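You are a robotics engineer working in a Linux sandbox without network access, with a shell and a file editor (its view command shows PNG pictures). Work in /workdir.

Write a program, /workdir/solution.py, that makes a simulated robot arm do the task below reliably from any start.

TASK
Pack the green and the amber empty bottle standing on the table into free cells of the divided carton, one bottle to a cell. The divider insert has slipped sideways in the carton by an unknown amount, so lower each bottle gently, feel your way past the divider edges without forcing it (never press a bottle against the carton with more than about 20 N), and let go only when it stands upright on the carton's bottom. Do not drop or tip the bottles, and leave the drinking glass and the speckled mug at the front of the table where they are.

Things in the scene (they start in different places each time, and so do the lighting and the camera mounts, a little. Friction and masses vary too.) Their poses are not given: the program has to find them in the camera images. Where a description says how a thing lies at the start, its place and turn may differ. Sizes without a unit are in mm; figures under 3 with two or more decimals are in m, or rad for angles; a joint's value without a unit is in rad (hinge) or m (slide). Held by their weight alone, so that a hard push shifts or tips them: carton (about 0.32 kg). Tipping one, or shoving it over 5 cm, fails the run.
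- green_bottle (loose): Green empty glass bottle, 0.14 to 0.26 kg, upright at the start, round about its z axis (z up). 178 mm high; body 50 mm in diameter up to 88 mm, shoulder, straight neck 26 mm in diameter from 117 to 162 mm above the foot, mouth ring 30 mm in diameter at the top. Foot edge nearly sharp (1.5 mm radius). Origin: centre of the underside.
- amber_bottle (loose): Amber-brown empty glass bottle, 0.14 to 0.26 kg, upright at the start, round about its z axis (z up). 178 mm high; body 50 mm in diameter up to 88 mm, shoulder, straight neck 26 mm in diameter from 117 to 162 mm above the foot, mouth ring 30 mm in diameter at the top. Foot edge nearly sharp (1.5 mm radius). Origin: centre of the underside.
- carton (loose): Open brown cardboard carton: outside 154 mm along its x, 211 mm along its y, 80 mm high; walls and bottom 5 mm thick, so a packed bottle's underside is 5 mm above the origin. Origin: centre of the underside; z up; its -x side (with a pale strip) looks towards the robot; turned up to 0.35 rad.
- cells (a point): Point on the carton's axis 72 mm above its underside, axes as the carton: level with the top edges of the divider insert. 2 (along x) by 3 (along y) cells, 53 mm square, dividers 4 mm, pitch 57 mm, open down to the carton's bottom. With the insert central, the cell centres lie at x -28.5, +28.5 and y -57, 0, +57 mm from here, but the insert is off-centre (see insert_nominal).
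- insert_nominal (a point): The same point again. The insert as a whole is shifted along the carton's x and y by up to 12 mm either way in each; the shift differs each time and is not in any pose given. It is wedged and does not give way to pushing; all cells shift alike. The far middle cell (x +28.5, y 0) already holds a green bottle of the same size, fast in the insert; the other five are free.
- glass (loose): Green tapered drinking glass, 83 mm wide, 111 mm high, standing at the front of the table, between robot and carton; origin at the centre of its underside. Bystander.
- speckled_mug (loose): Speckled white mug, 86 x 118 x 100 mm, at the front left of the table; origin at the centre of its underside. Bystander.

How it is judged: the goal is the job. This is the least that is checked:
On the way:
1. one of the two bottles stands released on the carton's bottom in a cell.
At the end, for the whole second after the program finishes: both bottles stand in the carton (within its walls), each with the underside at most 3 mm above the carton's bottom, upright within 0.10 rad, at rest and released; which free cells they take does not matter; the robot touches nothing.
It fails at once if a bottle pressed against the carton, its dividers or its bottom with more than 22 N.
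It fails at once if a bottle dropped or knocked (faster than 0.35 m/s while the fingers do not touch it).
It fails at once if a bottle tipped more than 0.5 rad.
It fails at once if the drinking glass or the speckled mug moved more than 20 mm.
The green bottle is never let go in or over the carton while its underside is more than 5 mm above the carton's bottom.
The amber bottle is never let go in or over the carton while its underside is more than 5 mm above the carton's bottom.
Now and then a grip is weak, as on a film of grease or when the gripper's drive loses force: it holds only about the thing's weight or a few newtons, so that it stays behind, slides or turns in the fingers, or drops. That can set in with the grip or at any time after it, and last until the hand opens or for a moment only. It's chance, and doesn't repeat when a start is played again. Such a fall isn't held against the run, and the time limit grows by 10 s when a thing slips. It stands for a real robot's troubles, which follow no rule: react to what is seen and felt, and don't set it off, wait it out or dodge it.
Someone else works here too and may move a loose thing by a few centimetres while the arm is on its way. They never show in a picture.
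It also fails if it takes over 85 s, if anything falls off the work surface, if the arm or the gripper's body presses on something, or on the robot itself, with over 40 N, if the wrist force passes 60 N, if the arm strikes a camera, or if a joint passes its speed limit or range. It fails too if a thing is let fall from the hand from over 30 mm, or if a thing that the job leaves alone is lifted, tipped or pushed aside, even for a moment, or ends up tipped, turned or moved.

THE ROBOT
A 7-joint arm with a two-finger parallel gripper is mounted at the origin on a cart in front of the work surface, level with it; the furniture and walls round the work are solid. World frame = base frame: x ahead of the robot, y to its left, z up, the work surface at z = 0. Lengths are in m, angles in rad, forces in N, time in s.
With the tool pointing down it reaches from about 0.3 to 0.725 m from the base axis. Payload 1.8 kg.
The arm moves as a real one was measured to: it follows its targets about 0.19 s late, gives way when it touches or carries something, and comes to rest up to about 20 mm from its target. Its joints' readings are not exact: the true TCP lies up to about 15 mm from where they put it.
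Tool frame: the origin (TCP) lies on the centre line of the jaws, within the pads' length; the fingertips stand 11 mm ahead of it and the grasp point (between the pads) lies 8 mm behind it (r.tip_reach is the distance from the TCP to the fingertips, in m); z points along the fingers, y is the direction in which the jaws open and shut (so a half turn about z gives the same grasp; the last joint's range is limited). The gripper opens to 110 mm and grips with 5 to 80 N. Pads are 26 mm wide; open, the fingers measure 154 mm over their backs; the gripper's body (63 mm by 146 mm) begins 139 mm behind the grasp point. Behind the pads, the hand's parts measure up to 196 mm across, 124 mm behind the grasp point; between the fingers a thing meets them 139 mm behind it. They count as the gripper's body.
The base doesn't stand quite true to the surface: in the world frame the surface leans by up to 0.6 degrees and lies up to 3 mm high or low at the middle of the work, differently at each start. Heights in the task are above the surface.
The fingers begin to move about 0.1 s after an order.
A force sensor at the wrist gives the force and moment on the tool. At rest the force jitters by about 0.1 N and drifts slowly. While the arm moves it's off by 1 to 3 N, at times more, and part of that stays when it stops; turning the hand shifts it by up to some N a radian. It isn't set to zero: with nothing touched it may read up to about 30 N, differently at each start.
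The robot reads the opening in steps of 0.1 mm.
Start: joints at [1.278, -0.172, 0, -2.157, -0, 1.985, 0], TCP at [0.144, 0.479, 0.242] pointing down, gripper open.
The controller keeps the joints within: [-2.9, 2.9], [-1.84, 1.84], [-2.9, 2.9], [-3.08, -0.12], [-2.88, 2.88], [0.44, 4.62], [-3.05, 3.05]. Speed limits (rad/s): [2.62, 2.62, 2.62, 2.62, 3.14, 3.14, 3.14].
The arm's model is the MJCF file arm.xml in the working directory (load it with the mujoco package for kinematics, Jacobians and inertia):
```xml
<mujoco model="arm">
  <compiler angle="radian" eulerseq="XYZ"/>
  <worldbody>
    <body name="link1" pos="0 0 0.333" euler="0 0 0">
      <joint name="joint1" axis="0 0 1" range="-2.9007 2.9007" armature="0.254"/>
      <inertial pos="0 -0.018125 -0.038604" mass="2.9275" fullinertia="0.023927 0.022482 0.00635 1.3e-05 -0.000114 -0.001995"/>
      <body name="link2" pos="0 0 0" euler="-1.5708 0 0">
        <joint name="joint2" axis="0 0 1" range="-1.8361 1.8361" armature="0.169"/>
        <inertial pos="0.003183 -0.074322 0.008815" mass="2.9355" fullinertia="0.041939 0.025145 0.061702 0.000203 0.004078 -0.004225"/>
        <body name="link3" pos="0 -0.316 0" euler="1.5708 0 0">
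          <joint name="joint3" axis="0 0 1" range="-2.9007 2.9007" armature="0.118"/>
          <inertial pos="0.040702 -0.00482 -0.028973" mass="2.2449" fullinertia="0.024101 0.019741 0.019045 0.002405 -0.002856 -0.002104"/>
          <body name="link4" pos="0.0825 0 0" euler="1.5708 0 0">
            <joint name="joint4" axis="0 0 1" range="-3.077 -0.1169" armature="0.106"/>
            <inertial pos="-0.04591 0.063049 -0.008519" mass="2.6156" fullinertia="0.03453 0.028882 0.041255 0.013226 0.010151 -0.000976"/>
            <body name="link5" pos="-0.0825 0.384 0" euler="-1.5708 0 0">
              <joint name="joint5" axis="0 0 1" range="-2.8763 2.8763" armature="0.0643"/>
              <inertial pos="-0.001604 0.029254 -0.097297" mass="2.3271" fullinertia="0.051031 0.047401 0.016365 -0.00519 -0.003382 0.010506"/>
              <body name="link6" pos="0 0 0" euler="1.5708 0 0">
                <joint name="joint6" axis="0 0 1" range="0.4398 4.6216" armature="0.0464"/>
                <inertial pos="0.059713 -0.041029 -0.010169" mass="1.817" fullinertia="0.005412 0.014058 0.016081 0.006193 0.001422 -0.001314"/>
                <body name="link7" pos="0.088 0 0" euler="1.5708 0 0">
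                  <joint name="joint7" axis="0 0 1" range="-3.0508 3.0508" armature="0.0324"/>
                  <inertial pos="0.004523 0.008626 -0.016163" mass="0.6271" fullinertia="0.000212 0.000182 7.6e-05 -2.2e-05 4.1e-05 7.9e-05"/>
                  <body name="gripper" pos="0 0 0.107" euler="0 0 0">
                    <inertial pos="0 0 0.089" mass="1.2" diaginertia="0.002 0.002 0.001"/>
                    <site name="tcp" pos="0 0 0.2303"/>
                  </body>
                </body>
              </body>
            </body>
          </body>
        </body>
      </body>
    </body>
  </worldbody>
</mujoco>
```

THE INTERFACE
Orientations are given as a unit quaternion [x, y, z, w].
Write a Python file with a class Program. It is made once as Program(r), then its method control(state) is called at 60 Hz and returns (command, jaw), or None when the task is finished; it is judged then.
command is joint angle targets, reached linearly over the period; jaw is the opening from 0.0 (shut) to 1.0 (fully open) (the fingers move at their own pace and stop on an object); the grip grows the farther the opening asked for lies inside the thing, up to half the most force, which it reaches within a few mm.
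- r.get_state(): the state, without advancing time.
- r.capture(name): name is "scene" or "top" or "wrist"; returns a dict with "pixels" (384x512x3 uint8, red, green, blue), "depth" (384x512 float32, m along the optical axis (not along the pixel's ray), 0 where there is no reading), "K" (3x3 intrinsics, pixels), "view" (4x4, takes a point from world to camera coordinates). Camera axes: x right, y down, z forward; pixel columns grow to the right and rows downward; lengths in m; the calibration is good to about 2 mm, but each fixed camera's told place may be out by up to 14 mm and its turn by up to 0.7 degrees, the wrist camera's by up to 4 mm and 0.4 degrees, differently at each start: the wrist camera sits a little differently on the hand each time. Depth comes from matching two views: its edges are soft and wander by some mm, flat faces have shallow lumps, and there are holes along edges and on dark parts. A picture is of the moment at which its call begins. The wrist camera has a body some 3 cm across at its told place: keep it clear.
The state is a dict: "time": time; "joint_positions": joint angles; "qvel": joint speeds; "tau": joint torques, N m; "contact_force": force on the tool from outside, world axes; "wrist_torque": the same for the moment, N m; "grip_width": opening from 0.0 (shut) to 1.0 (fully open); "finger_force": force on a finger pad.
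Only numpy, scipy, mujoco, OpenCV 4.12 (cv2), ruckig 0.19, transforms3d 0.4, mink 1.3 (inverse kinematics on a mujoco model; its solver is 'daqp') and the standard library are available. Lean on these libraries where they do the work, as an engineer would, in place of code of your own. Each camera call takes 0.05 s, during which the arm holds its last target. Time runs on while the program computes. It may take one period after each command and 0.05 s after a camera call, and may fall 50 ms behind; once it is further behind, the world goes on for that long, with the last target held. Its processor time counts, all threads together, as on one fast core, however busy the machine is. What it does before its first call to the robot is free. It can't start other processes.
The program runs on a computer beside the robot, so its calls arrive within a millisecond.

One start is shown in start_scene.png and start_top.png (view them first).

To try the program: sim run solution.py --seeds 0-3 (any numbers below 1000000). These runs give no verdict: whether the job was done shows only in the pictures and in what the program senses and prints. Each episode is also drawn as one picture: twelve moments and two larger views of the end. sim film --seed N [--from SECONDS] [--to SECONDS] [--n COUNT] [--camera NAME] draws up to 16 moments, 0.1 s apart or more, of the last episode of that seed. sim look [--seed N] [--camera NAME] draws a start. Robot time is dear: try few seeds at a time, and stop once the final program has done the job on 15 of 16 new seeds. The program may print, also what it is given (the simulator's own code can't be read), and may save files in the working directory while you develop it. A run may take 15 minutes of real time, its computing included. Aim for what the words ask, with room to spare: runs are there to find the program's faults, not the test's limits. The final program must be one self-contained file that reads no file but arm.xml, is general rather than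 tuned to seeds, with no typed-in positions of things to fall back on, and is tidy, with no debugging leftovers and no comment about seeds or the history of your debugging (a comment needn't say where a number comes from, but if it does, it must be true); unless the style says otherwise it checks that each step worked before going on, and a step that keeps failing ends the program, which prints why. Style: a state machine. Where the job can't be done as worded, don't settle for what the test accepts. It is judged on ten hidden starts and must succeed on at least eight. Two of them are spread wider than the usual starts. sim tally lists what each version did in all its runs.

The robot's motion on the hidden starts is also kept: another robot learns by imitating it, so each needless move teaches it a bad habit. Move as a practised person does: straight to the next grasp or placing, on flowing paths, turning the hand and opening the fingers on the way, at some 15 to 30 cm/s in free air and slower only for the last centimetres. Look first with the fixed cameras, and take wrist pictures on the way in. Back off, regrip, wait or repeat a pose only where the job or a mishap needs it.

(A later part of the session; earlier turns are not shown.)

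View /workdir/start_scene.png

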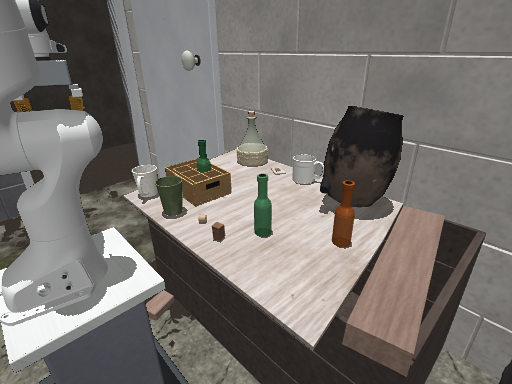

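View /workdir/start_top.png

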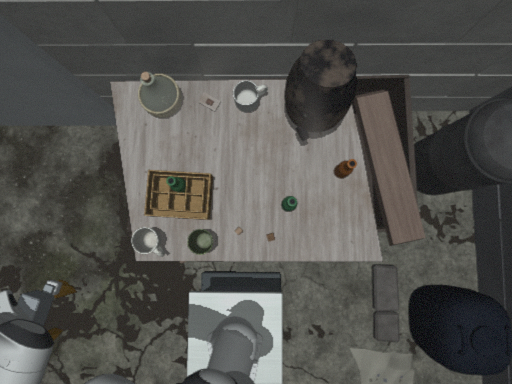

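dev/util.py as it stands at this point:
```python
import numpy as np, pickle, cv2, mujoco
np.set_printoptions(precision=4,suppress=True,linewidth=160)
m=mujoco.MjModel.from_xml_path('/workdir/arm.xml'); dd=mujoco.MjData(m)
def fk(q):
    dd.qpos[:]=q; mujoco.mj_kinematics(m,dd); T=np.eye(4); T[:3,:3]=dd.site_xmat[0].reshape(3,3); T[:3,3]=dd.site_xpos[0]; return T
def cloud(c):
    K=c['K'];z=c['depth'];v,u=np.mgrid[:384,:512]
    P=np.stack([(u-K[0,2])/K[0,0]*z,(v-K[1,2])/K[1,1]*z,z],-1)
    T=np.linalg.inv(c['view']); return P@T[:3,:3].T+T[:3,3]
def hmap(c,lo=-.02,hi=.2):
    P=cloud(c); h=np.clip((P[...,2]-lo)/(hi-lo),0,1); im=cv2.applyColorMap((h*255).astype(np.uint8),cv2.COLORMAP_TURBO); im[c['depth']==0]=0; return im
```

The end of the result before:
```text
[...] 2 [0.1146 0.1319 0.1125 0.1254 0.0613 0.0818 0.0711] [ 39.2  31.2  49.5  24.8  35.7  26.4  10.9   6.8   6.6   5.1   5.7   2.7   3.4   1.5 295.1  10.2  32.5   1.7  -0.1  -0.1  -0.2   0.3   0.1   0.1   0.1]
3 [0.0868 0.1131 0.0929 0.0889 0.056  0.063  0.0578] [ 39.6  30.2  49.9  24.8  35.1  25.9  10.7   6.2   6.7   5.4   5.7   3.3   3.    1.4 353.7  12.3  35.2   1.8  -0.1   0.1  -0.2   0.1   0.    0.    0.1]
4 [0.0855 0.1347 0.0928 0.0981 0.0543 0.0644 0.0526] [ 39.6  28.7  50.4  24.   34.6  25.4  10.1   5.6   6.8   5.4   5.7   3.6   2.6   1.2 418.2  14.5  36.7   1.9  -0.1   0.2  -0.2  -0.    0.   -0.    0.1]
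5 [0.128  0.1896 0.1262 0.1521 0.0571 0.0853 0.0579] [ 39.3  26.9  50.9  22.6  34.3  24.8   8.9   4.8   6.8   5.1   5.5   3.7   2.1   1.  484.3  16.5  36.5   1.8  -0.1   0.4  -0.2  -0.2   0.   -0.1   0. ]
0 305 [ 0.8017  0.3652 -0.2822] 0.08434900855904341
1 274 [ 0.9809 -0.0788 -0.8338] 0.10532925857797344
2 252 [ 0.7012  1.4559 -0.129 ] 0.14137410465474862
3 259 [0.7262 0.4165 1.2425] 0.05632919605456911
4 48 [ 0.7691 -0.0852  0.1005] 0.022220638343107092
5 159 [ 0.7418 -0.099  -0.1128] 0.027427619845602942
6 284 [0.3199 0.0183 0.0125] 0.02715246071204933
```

```bash
cd /workdir/dev; cat > armsim.py <<'E'
"""My own model of the arm's servo, for tuning the tracking loop without robot time."""
import numpy as np, mujoco
KQ=np.array([40,30,50,25,35,25,10.]);DQ=np.array([4,6,5,5,3,2,1.]);KX=np.array([400]*3+[15]*3);DX=np.array([37]*3+[2]*3)
class Arm:
    def __init__(s,q,fr=(.85,1,.85,.78,.77,.75,.32),delay=.058,mass=0.,bias=np.zeros(7),visc=0):
        s.m=mujoco.MjModel.from_xml_path('/workdir/arm.xml');s.m.opt.timestep=1/600;s.m.dof_frictionloss[:]=fr;s.m.dof_damping[:]=visc
        s.m.dof_solref[:]=[.004,1];s.m.dof_solimp[:]=[.99,.999,.001,.5,2];s.m.opt.noslip_iterations=3
        s.d=mujoco.MjData(s.m);s.d.qpos[:]=q;s.last=np.array(q);s.buf=[s.last]*int(round(delay*600));s.mass=mass;s.bias=np.array(bias);s.b=s.m.body('gripper').id;s.F=np.zeros(3)
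    def step(s,c):
        J=np.zeros((6,7));Jt=np.zeros((3,7))
        for i in range(10):
            s.buf.append(s.last+(c-s.last)*(i+1)/10);cc=s.buf.pop(0);d=s.d
            mujoco.mj_step1(s.m,d);mujoco.mj_jacBody(s.m,d,J[:3],J[3:],s.b);mujoco.mj_jacSite(s.m,d,Jt,None,0)
            e=cc-d.qpos
            d.qfrc_applied[:]=d.qfrc_bias+KQ*e-DQ*d.qvel+J.T@(KX*(J@e)-DX*(J@d.qvel))-s.bias+Jt.T@(s.F+[0,0,-9.81*s.mass])
            mujoco.mj_step2(s.m,d)
        s.last=np.array(c)
if __name__=='__main__':
    from util import *
    from scipy.optimize import least_squares
    log,_=pickle.load(open('/workdir/data/p1.pkl','rb'))
    def run(x,delay):
        a=Arm(log[0][0]['joint_positions'],fr=abs(x[:7]),bias=x[7:14],delay=delay);a.last=log[0][1];o=[]
        for i,(st,c,_) in enumerate(log[:-1]):
            o.append(a.d.qpos-st['joint_positions'])
            for k in range(round((log[i+1][0]['time']-st['time'])*60)): a.step(c)
        return np.array(o)
    x=np.r_[.85,1,.85,.78,.77,.75,.32,-.28,-.83,-.13,1.24,.1,-.1,0]
    for dl in(.03,.04,.05,.06,.07): print(dl,run(x,dl).std(0)*1e3)
    r=least_squares(lambda x:run(x,.055).ravel(),x+1e-3,diff_step=None,x_scale=1,max_nfev=8,jac=lambda x:np.array([(run(x+.03*e,.055)-run(x,.055)).ravel()/.03 for e in np.eye(14)]).T)
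    print(r.x,run(r.x,.055).std(0)*1e3)
    for dl in(.04,.05,.06,.07): print(dl,run(r.x,dl).std(0)*1e3)
E
time python3 armsim.py
cat > v3.py <<'E'
from util import *
ims=[]
for s in range(8):
    d=pickle.load(open(f'/workdir/data/s{s}.pkl','rb'));c=d['wrist']
    T=np.linalg.inv(fk(d['state']['joint_positions']));P=cloud(c)@T[:3,:3].T+T[:3,3]
    ok=(c['depth']>0)&(P[...,2]<.03)
    o=[]
    for sg in(-1,1):
        p=P[ok&(P[...,1]*sg>0)]
        for lo,hi in((0,.02),(-.03,-.01),(-.07,-.05)):
            k=p[(p[:,2]>lo)&(p[:,2]<hi)];o+=[np.percentile(k[:,0],90),np.percentile(k[:,1]*sg,5)]
    print(s,(np.array(o)*1e3).round(1))
    ims.append(cv2.resize(c['pixels'][190:290,130:400,::-1],None,fx=3,fy=3,interpolation=cv2.INTER_NEAREST))
cv2.imwrite('/workdir/pics/a.png',np.hstack([np.vstack(ims[:4]),np.vstack(ims[4:])]))
E
python3 v3.py
```

View /workdir/pics/a.png

```text
0.03 [17.2226  3.7721  5.1448  4.0114  1.765   3.1265 11.9041]
0.04 [14.4299  3.1405  5.1291  3.2606  1.7651  2.5375  9.6379]
0.05 [11.6499  2.5911  5.1403  2.5753  1.7672  1.9596  7.3954]
0.06 [8.8963 2.1879 5.1782 2.0252 1.7711 1.4083 5.2092]
0.07 [6.2059 2.0211 5.2421 1.7442 1.777  0.9345 3.199 ]
[ 1.4209  1.0959  0.3864  0.89    0.7025  0.7705  0.386  -0.1163 -1.0068  0.1327  1.1481  0.1223 -0.1173 -0.0121] [6.8127 1.763  3.3069 1.6581 0.5224 1.7033 4.8639]
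0.04 [10.5341  2.3388  3.7621  2.5084  0.5848  2.4408  7.9607]
0.05 [7.996  1.8964 3.4538 1.8903 0.5419 1.9327 5.8519]
0.06 [5.7346 1.7087 3.1659 1.5108 0.5043 1.501  3.9652]
0.07 [4.2221 1.8549 2.905  1.5563 0.4732 1.2308 2.7961]
0 [ 8.4 54.2  9.7 53.4 10.3 53.6  9.7 55.3 10.  55.1 10.7 55.4]
1 [ 9.1 57.7 10.4 57.3 10.7 57.6  9.9 51.5 10.7 51.2 11.1 51.7]
2 [ 7.9 54.1  9.  54.   9.5 54.5  8.  55.6  8.7 55.2  9.2 55.1]
3 [10.4 55.8 11.5 55.3 12.1 55.  10.7 54.9 11.9 54.9 12.1 55. ]
4 [11.8 54.4 12.7 54.6 13.2 54.5 12.7 54.4 12.8 54.4 13.2 54.5]
5 [14.4 54.8 14.6 54.1 15.5 54.  13.4 55.5 14.6 55.5 14.8 55.6]
6 [ 9.9 54.7 11.6 53.5 12.2 53.5  9.9 55.9 11.7 55.4 12.3 55.2]
7 [10.  56.7 11.3 56.1 11.8 56.1 10.7 53.6 11.9 53.  12.7 53.4]

real	0m43.084s
user	0m44.570s
sys	0m0.224s
```

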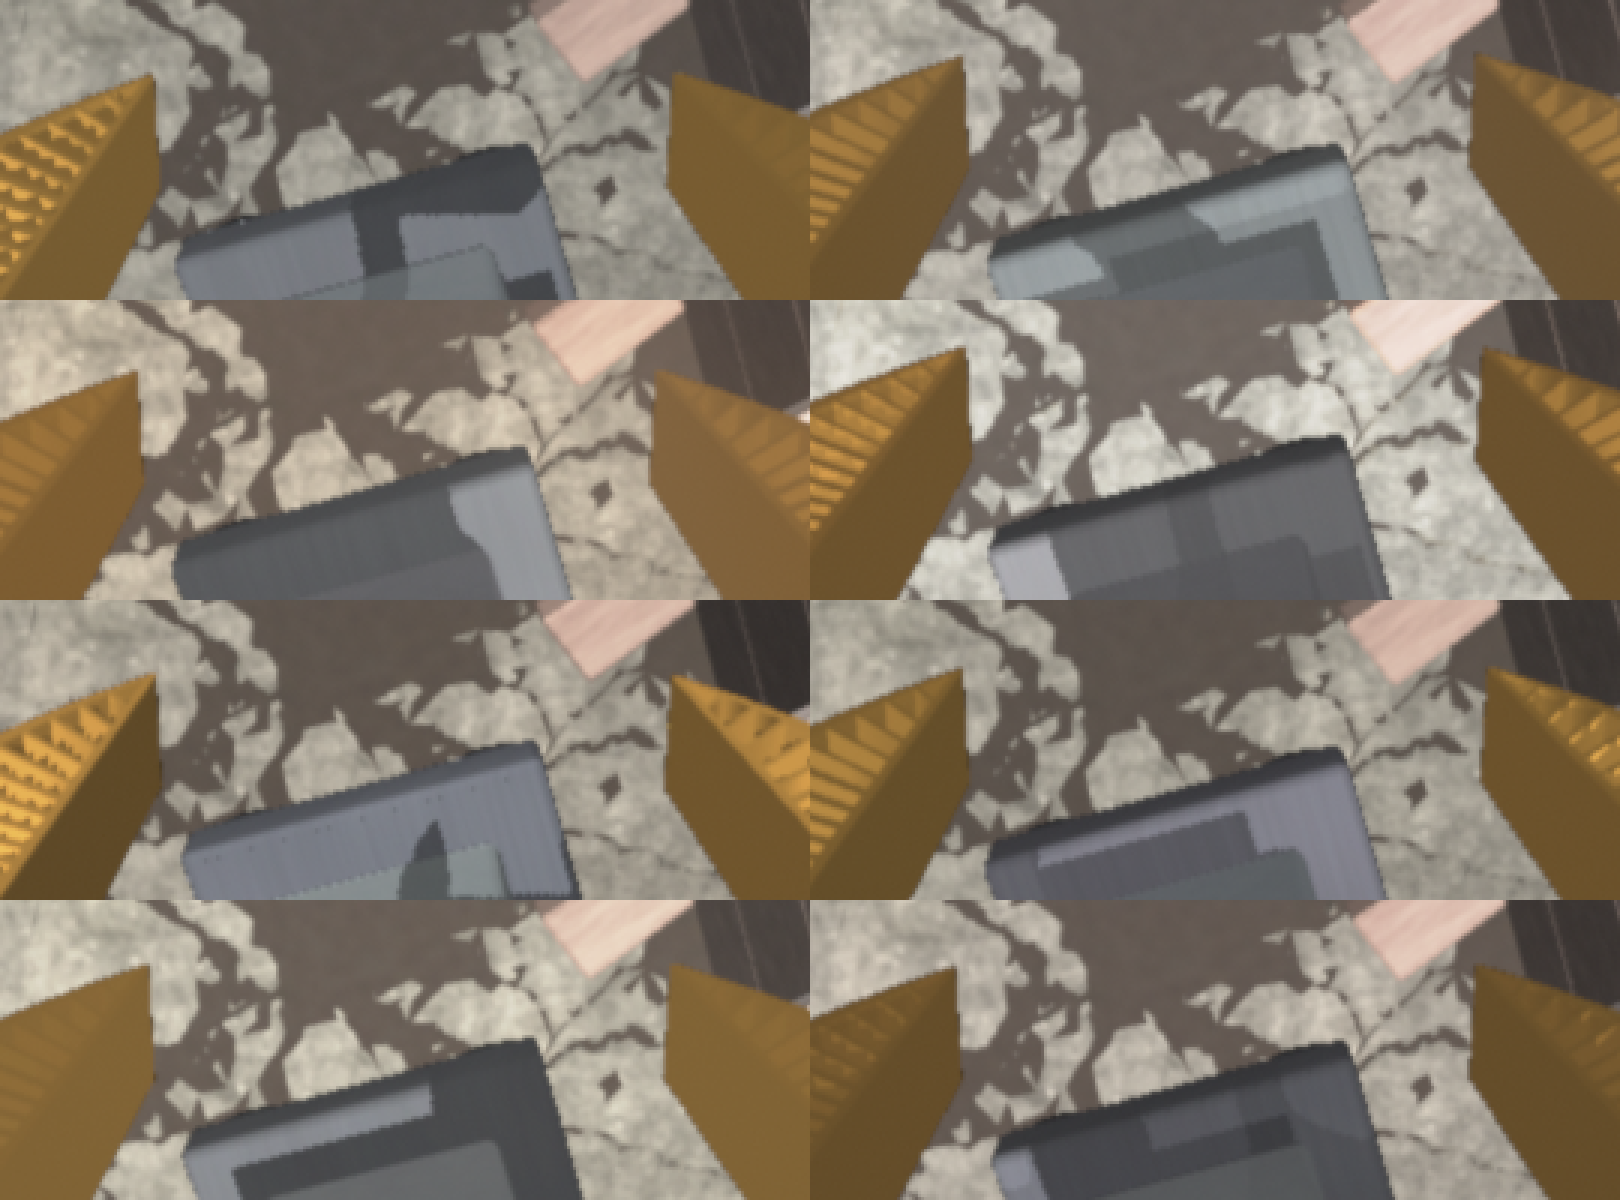

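```bash
cd /workdir/dev; cat > id2.py <<'E'
from util import *
from scipy.signal import lfilter
log,pics=pickle.load(open('/workdir/data/p1.pkl','rb'))
t=np.array([l[0]['time'] for l in log]);q=np.array([l[0]['joint_positions'] for l in log]);v=np.array([l[0]['qvel'] for l in log]);tau=np.array([l[0]['tau'] for l in log]);c=np.array([l[1] for l in log])
B=[];Js=[]
for a,b in zip(q,v):
    dd.qpos[:]=a;dd.qvel[:]=b;mujoco.mj_forward(m,dd);B.append(dd.qfrc_bias.copy());J=np.zeros((6,7));mujoco.mj_jacBody(m,dd,J[:3],J[3:],m.body('gripper').id);Js.append(J)
u=tau-np.array(B)
tf=np.arange(0,t[-1]+.1,.001);cf=np.array([np.interp(tf,np.c_[t,t+1/60-1e-6].ravel(),np.c_[np.r_[c[0,j],c[:-1,j]],c[:,j]].ravel()) for j in range(7)]).T
for dl in (0,.02,.04,.06,.08):
  for T in (.001,.015,.03,.05,.07):
    a=np.exp(-.001/T);g=lfilter([1-a],[1,-a],cf-cf[0],axis=0)+cf[0]
    e=np.array([np.interp(t-dl,tf,g[:,j]) for j in range(7)]).T-q
    A=np.vstack([np.c_[np.diag(e[i]),-np.diag(v[i]),J[:3].T@J[:3]@e[i],J[3:].T@J[3:]@e[i],-J[:3].T@J[:3]@v[i],-J[3:].T@J[3:]@v[i],np.eye(7)] for i,J in enumerate(Js)]);y=u.ravel()
    x=np.linalg.lstsq(A,y,rcond=None)[0]
    if (A@x-y).std()<.1:print(dl,T,round((A@x-y).std(),4),x.round(1)[:18])
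E
python3 id2.py
```

```text
0 0.05 0.0915 [ 39.2  31.8  49.8  25.3  35.6  26.3  11.    6.1   6.7   5.1   5.5   2.7   3.    1.4 323.6  11.1  31.4   1.7]
0 0.07 0.0844 [ 39.6  32.   49.9  25.4  35.4  26.   10.8   5.4   6.7   5.1   5.3   2.7   2.5   1.2 363.2  12.4  29.5   1.6]
0.02 0.03 0.0856 [ 39.4  30.9  49.8  25.   35.3  26.1  10.8   6.2   6.7   5.3   5.7   3.    3.    1.4 341.1  11.8  33.7   1.8]
0.02 0.05 0.084 [ 39.6  30.3  50.1  24.7  34.9  25.6  10.4   5.4   6.7   5.3   5.5   3.2   2.5   1.2 393.8  13.6  32.8   1.7]
0.04 0.001 0.0923 [ 39.4  30.9  49.6  24.9  35.4  26.2  10.9   6.5   6.6   5.2   5.7   3.    3.3   1.5 319.   11.1  33.7   1.8]
0.04 0.015 0.0808 [ 39.6  30.1  50.   24.7  35.   25.8  10.7   6.    6.7   5.4   5.7   3.3   2.9   1.4 367.4  12.8  35.3   1.8]
0.04 0.03 0.0877 [ 39.6  29.2  50.3  24.2  34.6  25.4  10.1   5.4   6.8   5.3   5.6   3.5   2.5   1.2 416.   14.4  35.3   1.8]
0.06 0.001 0.0816 [ 39.6  29.4  50.2  24.4  34.7  25.6  10.4   5.8   6.8   5.4   5.7   3.5   2.7   1.3 393.4  13.7  36.2   1.9]
0.06 0.015 0.0993 [ 39.5  28.1  50.6  23.5  34.4  25.1   9.7   5.2   6.8   5.3   5.6   3.7   2.4   1.1 445.5  15.3  36.4   1.8]
```

```bash
cd /workdir/dev; cat > motion.py <<'E'
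import collections
import cv2
import mink
import mujoco
import numpy as np
import ruckig
from scipy.spatial.transform import Rotation

PERIOD = 1 / 60
UP = np.array([0.0, 0.0, 1.0])

# Model of the arm's servo, fitted to logged torques: joint and flange springs and dampers, dry friction, delay.
JOINT_STIFFNESS = np.array([40, 30, 50, 25, 35, 25, 10.0])
JOINT_DAMPING = np.array([6.0, 6.8, 5.8, 5.9, 3.5, 2.7, 1.3])
FLANGE_STIFFNESS = np.array([400, 400, 400, 14, 14, 14.0])
FLANGE_DAMPING = np.array([36, 36, 36, 1.9, 1.9, 1.9])
JOINT_FRICTION = np.array([0.8, 0.95, 0.75, 0.72, 0.72, 0.72, 0.3])
LEAD = 0.075
FB, KI, KF, V0, FC = 1.0, 3.0, 6.0, 0.006, 0.9


def hand_rotation(pose):
    """Rotation of a hand pose (x, y, z, lean about x, lean about y, heading); it points down at zero lean."""
    c, s = np.cos(pose[5]), np.sin(pose[5])
    down = np.array([[c, s, 0], [s, -c, 0], [0, 0, -1]])
    return Rotation.from_rotvec([pose[3], pose[4], 0]).as_matrix() @ down


class Stroke:
    """A smooth rest-to-rest displacement of the hand pose."""

    def __init__(self, start, delta, speed, accel=0.9):
        self.start, self.delta = start, np.array(delta, float)
        self.length = max(np.linalg.norm(self.delta[:3]), 0.22 * np.linalg.norm(self.delta[3:]), 1e-5)
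        query = ruckig.InputParameter(1)
        query.current_position, query.target_position = [0.0], [self.length]
        query.max_velocity, query.max_acceleration, query.max_jerk = [speed], [accel], [5 * accel]
        self.profile = ruckig.Trajectory(1)
        ruckig.Ruckig(1).calculate(query, self.profile)
        self.duration = self.profile.duration

    @property
    def end(self):
        return self.start + self.duration

    def at(self, t):
        return self.delta * self.profile.at_time(min(max(t - self.start, 0), self.duration))[0][0] / self.length


class Path:
    """The hand's reference pose over time: a sum of strokes, which overlap to give one flowing motion."""

    def __init__(self, origin, strokes=()):
        self.origin, self.strokes = np.array(origin, float), list(strokes)

    def at(self, t):
        return self.origin + sum(s.at(t) for s in self.strokes)

    @property
    def goal(self):
        return self.origin + sum(s.delta for s in self.strokes)

    @property
    def end(self):
        return max((s.end for s in self.strokes), default=0.0)


class Arm:
    """Makes the soft, sticky arm follow a Path by inverting its servo model and feeding back the joint error."""

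    def __init__(self):
        self.model = mujoco.MjModel.from_xml_path("/workdir/arm.xml")
        self.data = mujoco.MjData(self.model)
        self.config = mink.Configuration(self.model)
        self.reach = mink.FrameTask("tcp", "site", position_cost=1.0, orientation_cost=0.5)
        self.posture = mink.PostureTask(self.model, cost=[1e-4, 1e-4, 3e-3, 1e-4, 1e-4, 1e-4, 1e-4], gain=0.05)
        self.limits = [mink.ConfigurationLimit(self.model, min_distance_from_limits=0.1)]
        self.history = collections.deque(maxlen=20)
        self.velocity = np.zeros(7)
        self.trim = np.zeros(7)
        self.load = 0.0
        self.touching = False

    def begin(self, t, q):
        self.config.update(q)
        self.posture.set_target(np.where(np.arange(7) == 2, 0, q))
        self.history.append((t, q.copy()))

    def tcp(self, q):
        self.data.qpos[:] = q
        mujoco.mj_kinematics(self.model, self.data)
        return self.data.site_xpos[0].copy(), self.data.site_xmat[0].reshape(3, 3).copy()

    def solve(self, pose):
        self.reach.set_target(mink.SE3.from_rotation_and_translation(mink.SO3.from_matrix(hand_rotation(pose)), pose[:3]))
        for _ in range(2):
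            step = mink.solve_ik(self.config, [self.reach, self.posture], 1.0, "daqp", damping=1e-7, limits=self.limits)
            self.config.integrate_inplace(step, 1.0)
        return self.config.q

    def command(self, t, q, path, extra_lead=0.0):
        t_last, q_last = self.history[-1]
        ahead = t + LEAD
        dt = ahead - t_last
        q_ref = self.solve(path.at(ahead))
        velocity = (q_ref - q_last) / dt
        accel = (velocity - self.velocity) / dt
        self.velocity = velocity
        self.history.append((ahead, q_ref))
        times, refs = zip(*self.history)
        error = np.array([np.interp(t, times, joint) for joint in np.transpose(refs)]) - q
        self.err = error

        model, data = self.model, self.config.data
        flange, tip = np.zeros((6, 7)), np.zeros((3, 7))
        mujoco.mj_jacBody(model, data, flange[:3], flange[3:], model.body("gripper").id)
        mujoco.mj_jacSite(model, data, tip, None, 0)
        stiffness = np.diag(JOINT_STIFFNESS) + flange.T * FLANGE_STIFFNESS @ flange
        damping = np.diag(JOINT_DAMPING) + flange.T * FLANGE_DAMPING @ flange
        inertial = np.zeros(7)
        mujoco.mj_crb(model, data)
        mujoco.mj_mulM(model, data, inertial, np.clip(accel, -5, 5))

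        if not self.touching:
            self.trim += KI * min(dt, 0.07) * stiffness @ np.clip(error, -0.005, 0.005)
            self.trim = np.clip(self.trim, -3, 3)
        torque = (damping @ velocity + inertial + self.trim + self.load * tip[2]
                  + FC * JOINT_FRICTION * np.tanh((velocity + KF * error) / V0))
        return q_ref + extra_lead * velocity + FB * error + np.linalg.solve(stiffness, torque)
E
cat > tune.py <<'E'
import motion as M, numpy as np, time, sys
from armsim import Arm as Sim
import armsim
armsim.DQ[:]=[5.9,6.8,5.8,5.9,3.5,2.7,1.3];armsim.KX[3:]=14
np.set_printoptions(precision=2,suppress=True,linewidth=160)
def trial(seed,verbose=False):
    rg=np.random.default_rng(seed)
    q0=np.array([1.278,-.172,0,-2.157,0,1.985,0]);sim=Sim(q0,fr=np.array([.85,1,.8,.76,.77,.75,.32])*rg.uniform(.75,1.25,7),delay=rg.uniform(.05,.075),mass=rg.uniform(-.1,.2),bias=rg.normal(0,.25,7)*[1,2,1,2,.5,.5,.1])
    a=M.Arm();a.begin(0,q0);p,R=a.tcp(q0);path=M.Path(np.r_[p,0,0,np.arctan2(R[1,0],R[0,0])]);S=M.Stroke
    s=S(.1,np.r_[np.array([.5,-.2,.25])-p,0,0,-1.5],.28);d=S(s.end-.4,[0,0,-.115,0,0,0],.15)
    l=S(d.end+.6,[0,0,.135,0,0,0],.25);tr=S(l.start+.35,[.02,.35,0,0,0,.3],.28);d2=S(tr.end-.3,[0,0,-.05,0,0,0],.1);c=S(d2.end-.1,[.001,-.002,0,0,0,0],.05);d3=S(d2.end+.3,[0,0,-.08,0,0,0],.04)
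    path.strokes=[s,d,l,tr,d2,c,d3];t=0;E=[];k=0;tc=0
    while t<path.end+1:
        k+=1;cap=k%15==0 and t<d3.start
        t0=time.process_time();cmd=a.command(t,sim.d.qpos+rg.normal(0,3e-5,7),path,.025*cap);tc+=time.process_time()-t0
        for i in range(4 if cap else 1):
            sim.step(cmd);t+=1/60;p,R=a.tcp(sim.d.qpos);ref=path.at(t);E.append(np.r_[t,(p+R[:,2]*.13-ref[:3]-M.hand_rotation(ref)[:,2]*.13)*1e3,(p-ref[:3])*1e3])
    E=np.array(E)
    if verbose: print(E[::8],tc/k,[ (x.start,x.end) for x in path.strokes],sim.d.qpos)
    w=lambda a,b,c:np.linalg.norm(E[(E[:,0]>a)&(E[:,0]<b)][:,c],axis=1).max()
    return w(1,d.end,[4,5,6]),w(d.end-.2,d.end+.5,[4,5]),w(d3.start,d3.start+.6,[1,2]),w(d3.start+.6,d3.end,[1,2]),w(d3.end,99,[1,2,3])
if __name__=='__main__':
  trial(0,True)
  for P in [(1,3,6,.006,.9),(.5,3,6,.006,.9),(1.5,3,6,.006,.9),(1,6,6,.006,.9),(1,1.5,6,.006,.9),(1,3,3,.006,.9),(1,3,12,.006,.9),(1,3,6,.012,.9),(1,3,3,.003,.9),(1,3,6,.006,.7),(1,3,6,.006,1.05),(.5,3,3,.006,1)]:
    M.FB,M.KI,M.KF,M.V0,M.FC=P;r=np.array([trial(s) for s in range(8)]);print(P,r.mean(0),r.max(0))
E
time python3 tune.py
```

```text
[[ 0.02  0.    0.02  0.01  0.    0.01  0.01]
 [ 0.15  0.12  0.64  0.5   0.08  0.51  0.5 ]
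 [ 0.28 -0.87  3.2   0.4  -0.9   3.1   0.4 ]
 [ 0.42 -1.94  5.78 -0.25 -1.88  5.97 -0.25]
 [ 0.55 -0.21  3.32 -0.63 -0.06  3.6  -0.63]
 [ 0.68  1.74  1.4  -0.06  1.67  1.06 -0.06]
 [ 0.82  0.25  2.3   0.75  0.07  1.79  0.75]
 [ 0.95 -1.01  2.73  0.36 -1.    2.56  0.36]
 [ 1.08 -0.52  2.46 -0.6  -0.38  2.45 -0.6 ]
 [ 1.22  0.33  0.82 -0.64  0.56  0.83 -0.64]
 [ 1.35 -0.11  0.47  0.05  0.02  0.28  0.05]
 [ 1.48 -0.68  1.6   0.53 -0.73  1.3   0.53]
 [ 1.62 -0.77  0.91  0.07 -0.78  0.76  0.07]
 [ 1.75 -0.7   0.24 -0.03 -0.6   0.14 -0.03]
 [ 1.88 -1.7  -0.8   0.32 -1.15 -0.77  0.32]
 [ 2.02 -2.53  0.13  0.47 -1.78  0.15  0.46]
 [ 2.15 -1.59  0.54  0.24 -1.13  0.47  0.24]
 [ 2.28 -2.1   0.26 -0.26 -1.58  0.17 -0.26]
 [ 2.42 -1.5   0.12 -0.01 -1.15  0.03 -0.01]
 [ 2.55 -1.15 -0.03  0.07 -0.9  -0.11  0.07]
 [ 2.68 -0.96  0.46 -0.03 -0.73  0.4  -0.03]
 [ 2.82 -0.79 -0.2  -0.31 -0.63 -0.22 -0.31]
 [ 2.95  1.2  -1.18 -0.3   0.84 -0.99 -0.3 ]
 [ 3.08  3.36 -3.6   0.79  2.74 -3.26  0.79]
 [ 3.22  0.54 -1.9   2.9   0.83 -1.9   2.9 ]
 [ 3.35 -1.34  0.8   0.53 -0.99  0.78  0.53]
 [ 3.48 -1.89  1.02 -0.43 -1.68  1.06 -0.43]
 [ 3.62 -0.02 -0.98  1.13 -0.05 -0.84  1.13]
 [ 3.75  0.73 -1.45  1.25  0.74 -1.32  1.25]
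 [ 3.88 -0.45 -0.72 -1.27 -0.22 -0.68 -1.27]
 [ 4.02 -0.89 -0.35 -2.83 -0.67 -0.31 -2.83]
 [ 4.15  2.02 -1.51  0.79  1.41 -1.14  0.79]
 [ 4.28  3.11 -1.94  2.07  2.23 -1.46  2.07]
 [ 4.42  0.39 -0.86 -0.24  0.18 -0.64 -0.24]
 [ 4.55 -0.61 -0.45 -1.6  -0.5  -0.37 -1.6 ]
 [ 4.68  0.82 -1.03 -0.49  0.64 -0.82 -0.49]
 [ 4.82  1.2  -1.17 -0.29  0.93 -0.93 -0.29]
 [ 4.95  0.1  -0.63 -2.88  0.1  -0.49 -2.88]
 [ 5.08 -0.29 -0.55 -1.88 -0.2  -0.46 -1.88]
 [ 5.22  0.49 -3.15  1.97  0.06 -2.86  1.97]
 [ 5.35 -0.13 -3.47  1.89 -0.49 -3.23  1.89]
 [ 5.48 -0.79 -0.28  0.75 -0.54 -0.21  0.75]
 [ 5.62  0.39  1.14 -0.7   0.53  1.27 -0.7 ]
 [ 5.75 -1.21 -0.58 -1.63 -0.79 -0.51 -1.64]
 [ 5.88 -0.77 -2.9   0.04 -0.75 -2.78  0.04]
 [ 6.02  0.72 -1.25  1.69  0.28 -1.13  1.69]
 [ 6.15  0.4   1.14  1.06  0.02  1.24  1.06]
 [ 6.28 -0.42 -0.42 -0.64 -0.36 -0.29 -0.64]
 [ 6.42  0.21 -0.74 -0.95  0.29 -0.59 -0.95]
 [ 6.55  0.78  1.03  0.28  0.68  1.13  0.28]
 [ 6.68 -1.18  1.62  2.94 -0.84  1.85  2.94]
 [ 6.82 -2.15 -0.67  2.25 -1.64 -0.4   2.25]
 [ 6.95 -2.64 -1.52 -1.23 -2.07 -1.24 -1.23]
 [ 7.08 -2.2  -1.32 -1.51 -1.56 -1.01 -1.51]
 [ 7.22 -0.19 -0.56 -0.09  0.02 -0.39 -0.09]
 [ 7.35 -0.15  0.81  0.39 -0.13  0.9   0.39]
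 [ 7.48 -0.52  0.95  0.21 -0.45  1.06  0.21]
 [ 7.62 -0.63  0.38  0.   -0.5   0.5   0.  ]
 [ 7.75 -0.81 -0.21  0.89 -0.64 -0.08  0.89]
 [ 7.88 -0.78 -0.2   0.41 -0.67 -0.08  0.41]
 [ 8.02 -0.65 -0.16 -0.27 -0.53 -0.04 -0.27]
 [ 8.15 -0.38 -0.09 -0.19 -0.27  0.03 -0.19]
 [ 8.28 -0.11 -0.01  0.3  -0.08  0.09  0.3 ]
 [ 8.42 -0.22 -0.04  0.38 -0.22  0.05  0.38]
 [ 8.55 -0.36 -0.08  0.06 -0.33  0.02  0.06]
 [ 8.68 -0.22 -0.03 -0.14 -0.18  0.06 -0.14]
 [ 8.82 -0.04  0.05 -0.02 -0.03  0.13 -0.02]
 [ 8.95 -0.02  0.05  0.14 -0.03  0.13  0.14]
 [ 9.08 -0.11  0.04  0.14 -0.12  0.11  0.14]
 [ 9.22 -0.13  0.04  0.02 -0.14  0.11  0.02]
 [ 9.35 -0.08  0.06 -0.04 -0.08  0.13 -0.04]
 [ 9.48 -0.03  0.11 -0.01 -0.04  0.17 -0.01]
 [ 9.62 -0.04  0.11  0.03 -0.05  0.16  0.03]
 [ 9.75 -0.16  0.07 -0.67 -0.14  0.13 -0.67]
 [ 9.88  0.02  0.12 -0.53  0.01  0.17 -0.53]
 [10.02  0.17  0.15 -0.42  0.13  0.2  -0.42]
 [10.15  0.17  0.13 -0.42  0.13  0.18 -0.42]
 [10.28  0.19  0.11 -0.41  0.14  0.15 -0.41]
 [10.42  0.23  0.11 -0.33  0.17  0.15 -0.33]
 [10.55  0.25  0.11 -0.3   0.18  0.15 -0.3 ]
 [10.68  0.25  0.12 -0.3   0.18  0.16 -0.3 ]] 0.0005992192325174723 [(0.1, 3.3477715272225126), (2.9477715272225127, 4.07958656555929), (4.67958656555929, 5.6973643433370675), (5.029586565559289, 6.792736829738836), (6.492736829738837, 7.2908792267388085), (7.190879226738809, 7.442342263279947), (7.590879226738808, 9.779441035055221)] [ 0.28  0.05 -0.   -2.17 -0.    2.22  0.2 ]
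(1, 3, 6, 0.006, 0.9) [3.66 1.45 0.8  0.38 0.38] [5.41 2.81 1.15 0.49 0.74]
(0.5, 3, 6, 0.006, 0.9) [3.71 0.87 0.93 0.38 0.37] [5.77 1.5  1.41 0.54 0.8 ]
(1.5, 3, 6, 0.006, 0.9) [4.56 2.83 3.47 3.15 2.91] [ 6.74  6.39 14.64 15.27 15.64]
(1, 6, 6, 0.006, 0.9) [4.53 1.79 1.6  0.41 0.43] [7.94 4.31 3.03 1.15 1.14]
(1, 1.5, 6, 0.006, 0.9) [3.33 1.08 0.86 0.57 0.48] [4.73 2.15 1.29 0.85 0.74]
(1, 3, 3, 0.006, 0.9) [3.66 1.19 0.98 0.45 0.39] [5.37 2.5  1.38 0.56 0.75]
(1, 3, 12, 0.006, 0.9) [3.65 1.42 0.82 0.26 0.35] [5.3  3.07 1.62 0.47 0.74]
(1, 3, 6, 0.012, 0.9) [3.66 1.23 0.89 0.45 0.36] [5.4  2.56 1.34 0.57 0.66]
(1, 3, 3, 0.003, 0.9) [3.67 1.41 0.83 0.36 0.38] [5.42 2.76 1.3  0.49 0.76]
(1, 3, 6, 0.006, 0.7) [3.93 1.01 1.12 0.47 0.35] [6.04 1.74 1.53 0.74 0.72]
(1, 3, 6, 0.006, 1.05) [3.97 1.42 0.72 0.31 0.39] [5.08 2.59 1.44 0.44 0.83]
(0.5, 3, 3, 0.006, 1) [3.75 0.82 1.2  0.53 0.39] [5.4  1.52 2.12 0.99 0.85]

real	1m5.771s
user	1m5.756s
sys	0m0.564s
```

```bash
cd /workdir/dev; cat > probe2.py <<'E'
import sys; sys.path.insert(0,'/workdir/dev')
E
cat > v4.py <<'E'
from util import *
for s in range(8):
    d=pickle.load(open(f'/workdir/data/s{s}.pkl','rb'));c=d['wrist']
    T=np.linalg.inv(fk(d['state']['joint_positions']));P=cloud(c)@T[:3,:3].T+T[:3,3]
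    ok=(c['depth']>0)&(P[...,2]<.03)
    ok=cv2.erode(ok.astype(np.uint8),np.ones((3,3)))>0
    p=P[ok]
    print(s,[ (np.sort(p[p[:,1]*sg>0,2])[[-5,-20,-60]]*1e3).round(1) for sg in(-1,1)])
log,pics=pickle.load(open('/workdir/data/p1.pkl','rb'))
for st,c in pics:
    P=cloud(c);p=P[(c['depth']>0)&(abs(P[...,2])<.02)&(P[...,0]>.3)];k=np.ones(len(p),bool)
    for th in(.01,.005,.003,.002,.002):
        A=np.c_[p[:,:2]-[.5,0],np.ones(len(p))];x=np.linalg.lstsq(A[k],p[k,2],rcond=None)[0];r=p[:,2]-A@x;k=abs(r)<th
    print(x,r[k].std(),k.mean())
c=pics[2][1];P=cloud(c);print((P[186:236:2,262:316:2,2]*1e3*(c['depth'][186:236:2,262:316:2]>0)).astype(int));print(c['pixels'][210,262:316].T)
cv2.imwrite('/workdir/pics/a.png',np.vstack([cv2.resize(pics[0][1]['pixels'][20:220,150:450,::-1],None,fx=4,fy=4,interpolation=cv2.INTER_NEAREST),cv2.resize(pics[4][1]['pixels'][80:280,60:360,::-1],None,fx=4,fy=4,interpolation=cv2.INTER_NEAREST)]))
E
python3 v4.py
```

View /workdir/pics/a.png

```text
0 [array([ 3.5,  0.6, -3.7]), array([5.7, 3.1, 0.1])]
1 [array([ 3.4,  1.4, -1.9]), array([ 6.8,  3.2, -0.2])]
2 [array([7.6, 3.7, 0.5]), array([7.7, 4.2, 1.5])]
3 [array([ 7.8,  2.4, -1. ]), array([ 4.7,  2.2, -0.3])]
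4 [array([8.5, 4.9, 1.2]), array([11.1,  7.6,  4.3])]
5 [array([7.5, 4.5, 0.7]), array([8.8, 5.9, 2.7])]
6 [array([ 2.2,  0.1, -4.1]), array([ 5.9,  3.7, -0.4])]
7 [array([ 3.2,  1.3, -2.1]), array([ 4.6,  2.8, -0.6])]
[ 0.0144 -0.0027  0.0098] 0.0008834717063268123 0.8433062573389665
[ 0.0015 -0.0094  0.0053] 0.0008795247283672478 0.9127517452664357
[ 0.0018 -0.0083  0.0052] 0.0008250480809503462 0.9421265141318977
[ 0.0018 -0.0084  0.0053] 0.000830229757870378 0.9397964752900579
[ 0.0118 -0.0051  0.0086] 0.000843930738093848 0.8833418237391747
[[140 147 150 153 156 159 159 156 157 156 153 146 132 120 115 111  93  42   8   5   5   6   7   7   7   8   8]
 [146 155 162 165 167 170 169 167 168 168 167 163 148 127 115 108  87  39  10   8   7   7   6   5   9   7   6]
 [154 166 173 176 178 179 178 178 178 177 177 175 168 151   0 104  74   0   9   7   7   5   5   7   7   6   8]
 [166 177 180 181 183 183 182 182 183 183 182 183 179 172   0 111   0  18   8   6   6   7   7   8   8   7   7]
 [175 181 184 183 184 183 183 185 183 185 184 183 182 178 167   0   0  13   7   6   7   9   6   7   6   8   7]
 [180 183 184 183 183 184 184 184   0 185 184 184 184 182 175   0   0  14   7   8   8   6   8   7   6   7   8]
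 [181 183 184 184 184 184 185 184 184 184 183 183 184 184 181   0   0   0   8   8   7   7   7   5   8   7   6]
 [184 184 183 184 184 183 186 184 184 184 184 184 185 184 184 176   0   0  16   7   7   6   9   6   8   6   6]
 [185 185 183 185 184   0 184 184 184 184 186 184 184 184 185 182 170   0   0   7   7   7   7   6   9   7   7]
 [182 184 185 184 183   0 185 184 184 185 185 185 185 185 183 184 179   0   0  12   9   7   7   7   6   8   7]
 [184 184 184 185 183 184 184 184 184 185 186 185 185 184 183 184 181   0   0  19   8   7   8   7   7  10   6]
 [184 184 184 185 184 186 186 186 185 184 184 185 184 185 183 184 183 173   0  35   7   6   8   6   9   7   7]
 [183 185 183 184 185 184 185 185 184 185 185 184 185 184 183 184 183 175   0  44   7   7   6   6   7   8   7]
 [183 186 185 186 184   0 185 184 185 185 185 185 184 182 184 185 184   0   0  30   8   5   7   7   6   7   6]
 [185 184 184 184 186 185 184 185 185   0   0 185 185 184 185 184 183   0   0  20   5   6   6   5   7   7   9]
 [184 183 184 184 185 185 186 184 185   0   0 185 184 184 183 183 181   0   0  11   6   5   6   7   7   7  10]
 [184 184 186 184 185 185 184 185 185 185   0 185 184 184 184 182   0   0   0   6   6   6   7   6   7   7  15]
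 [180 183 184 184 185 185 184 185 186 183 185 186 185 184 181 171   0   0  14   7   6   7   6   6   7   8   0]
 [  0 176 184 184 184 183 184 184 184 183 184 185 184 180 163   0   0  21   6   6   6   6   7   6   5   6   0]
 [  0 147 175 181 183 185 184 184 184 184 183 181 170 144   0   0  12   6   6   7   6   5   6   7   6   7  16]
 [ 31   0   0   0   0 172 178 180 180 178 168 144   0   0   0   8   7   7   6   6   6   4   5   5   6   5  10]
 [  8   0   0   0   0   0 141 155 161   0   0   0   0   9   7   5   4   8   5   6   5   3   5   6   5   6   7]
 [  6   8  10  13   0  35   0  84   0   0  29   9   5   5   5   5   5   6   6   5   5   5   5   5   8   4   5]
 [  7   6   6   6   7   8  13  16  20  13   7   6   6   7   7   5   6   5   6   3   4   6   4   6   6   6  10]
 [  7   7   6   6   6   6   6   7   6   6   6   6   4   5   6   5   5   7   4   0   7   6   5   6   7   5  16]]
[[148 143  97  46  24  24  24  21  23  23  24  24  24  23  25  24  25  24  25  23  25  24  25  24  24  28  60 117 134 135 134 133 133 128 104  90  87  84  83
   84  84  85  83  83  85  89  91  92  90  87  86  85  85  85]
 [101  98  68  36  23  24  23  21  23  22  24  23  23  24  25  23  25  23  24  21  24  22  24  24  24  26  43  78  88  87  86  86  86  84  73  80  82  79  79
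   79  79  80  79  79  81  85  87  87  86  83  81  80  79  79]
 [ 62  61  45  29  24  25  25  24  25  24  25  25  25  25  26  25  26  24  25  23  24  24  25  25  25  25  31  45  50  50  49  48  48  48  51  73  79  77  77
   77  77  78  76  77  78  82  85  85  84  81  80  78  77  78]]
```

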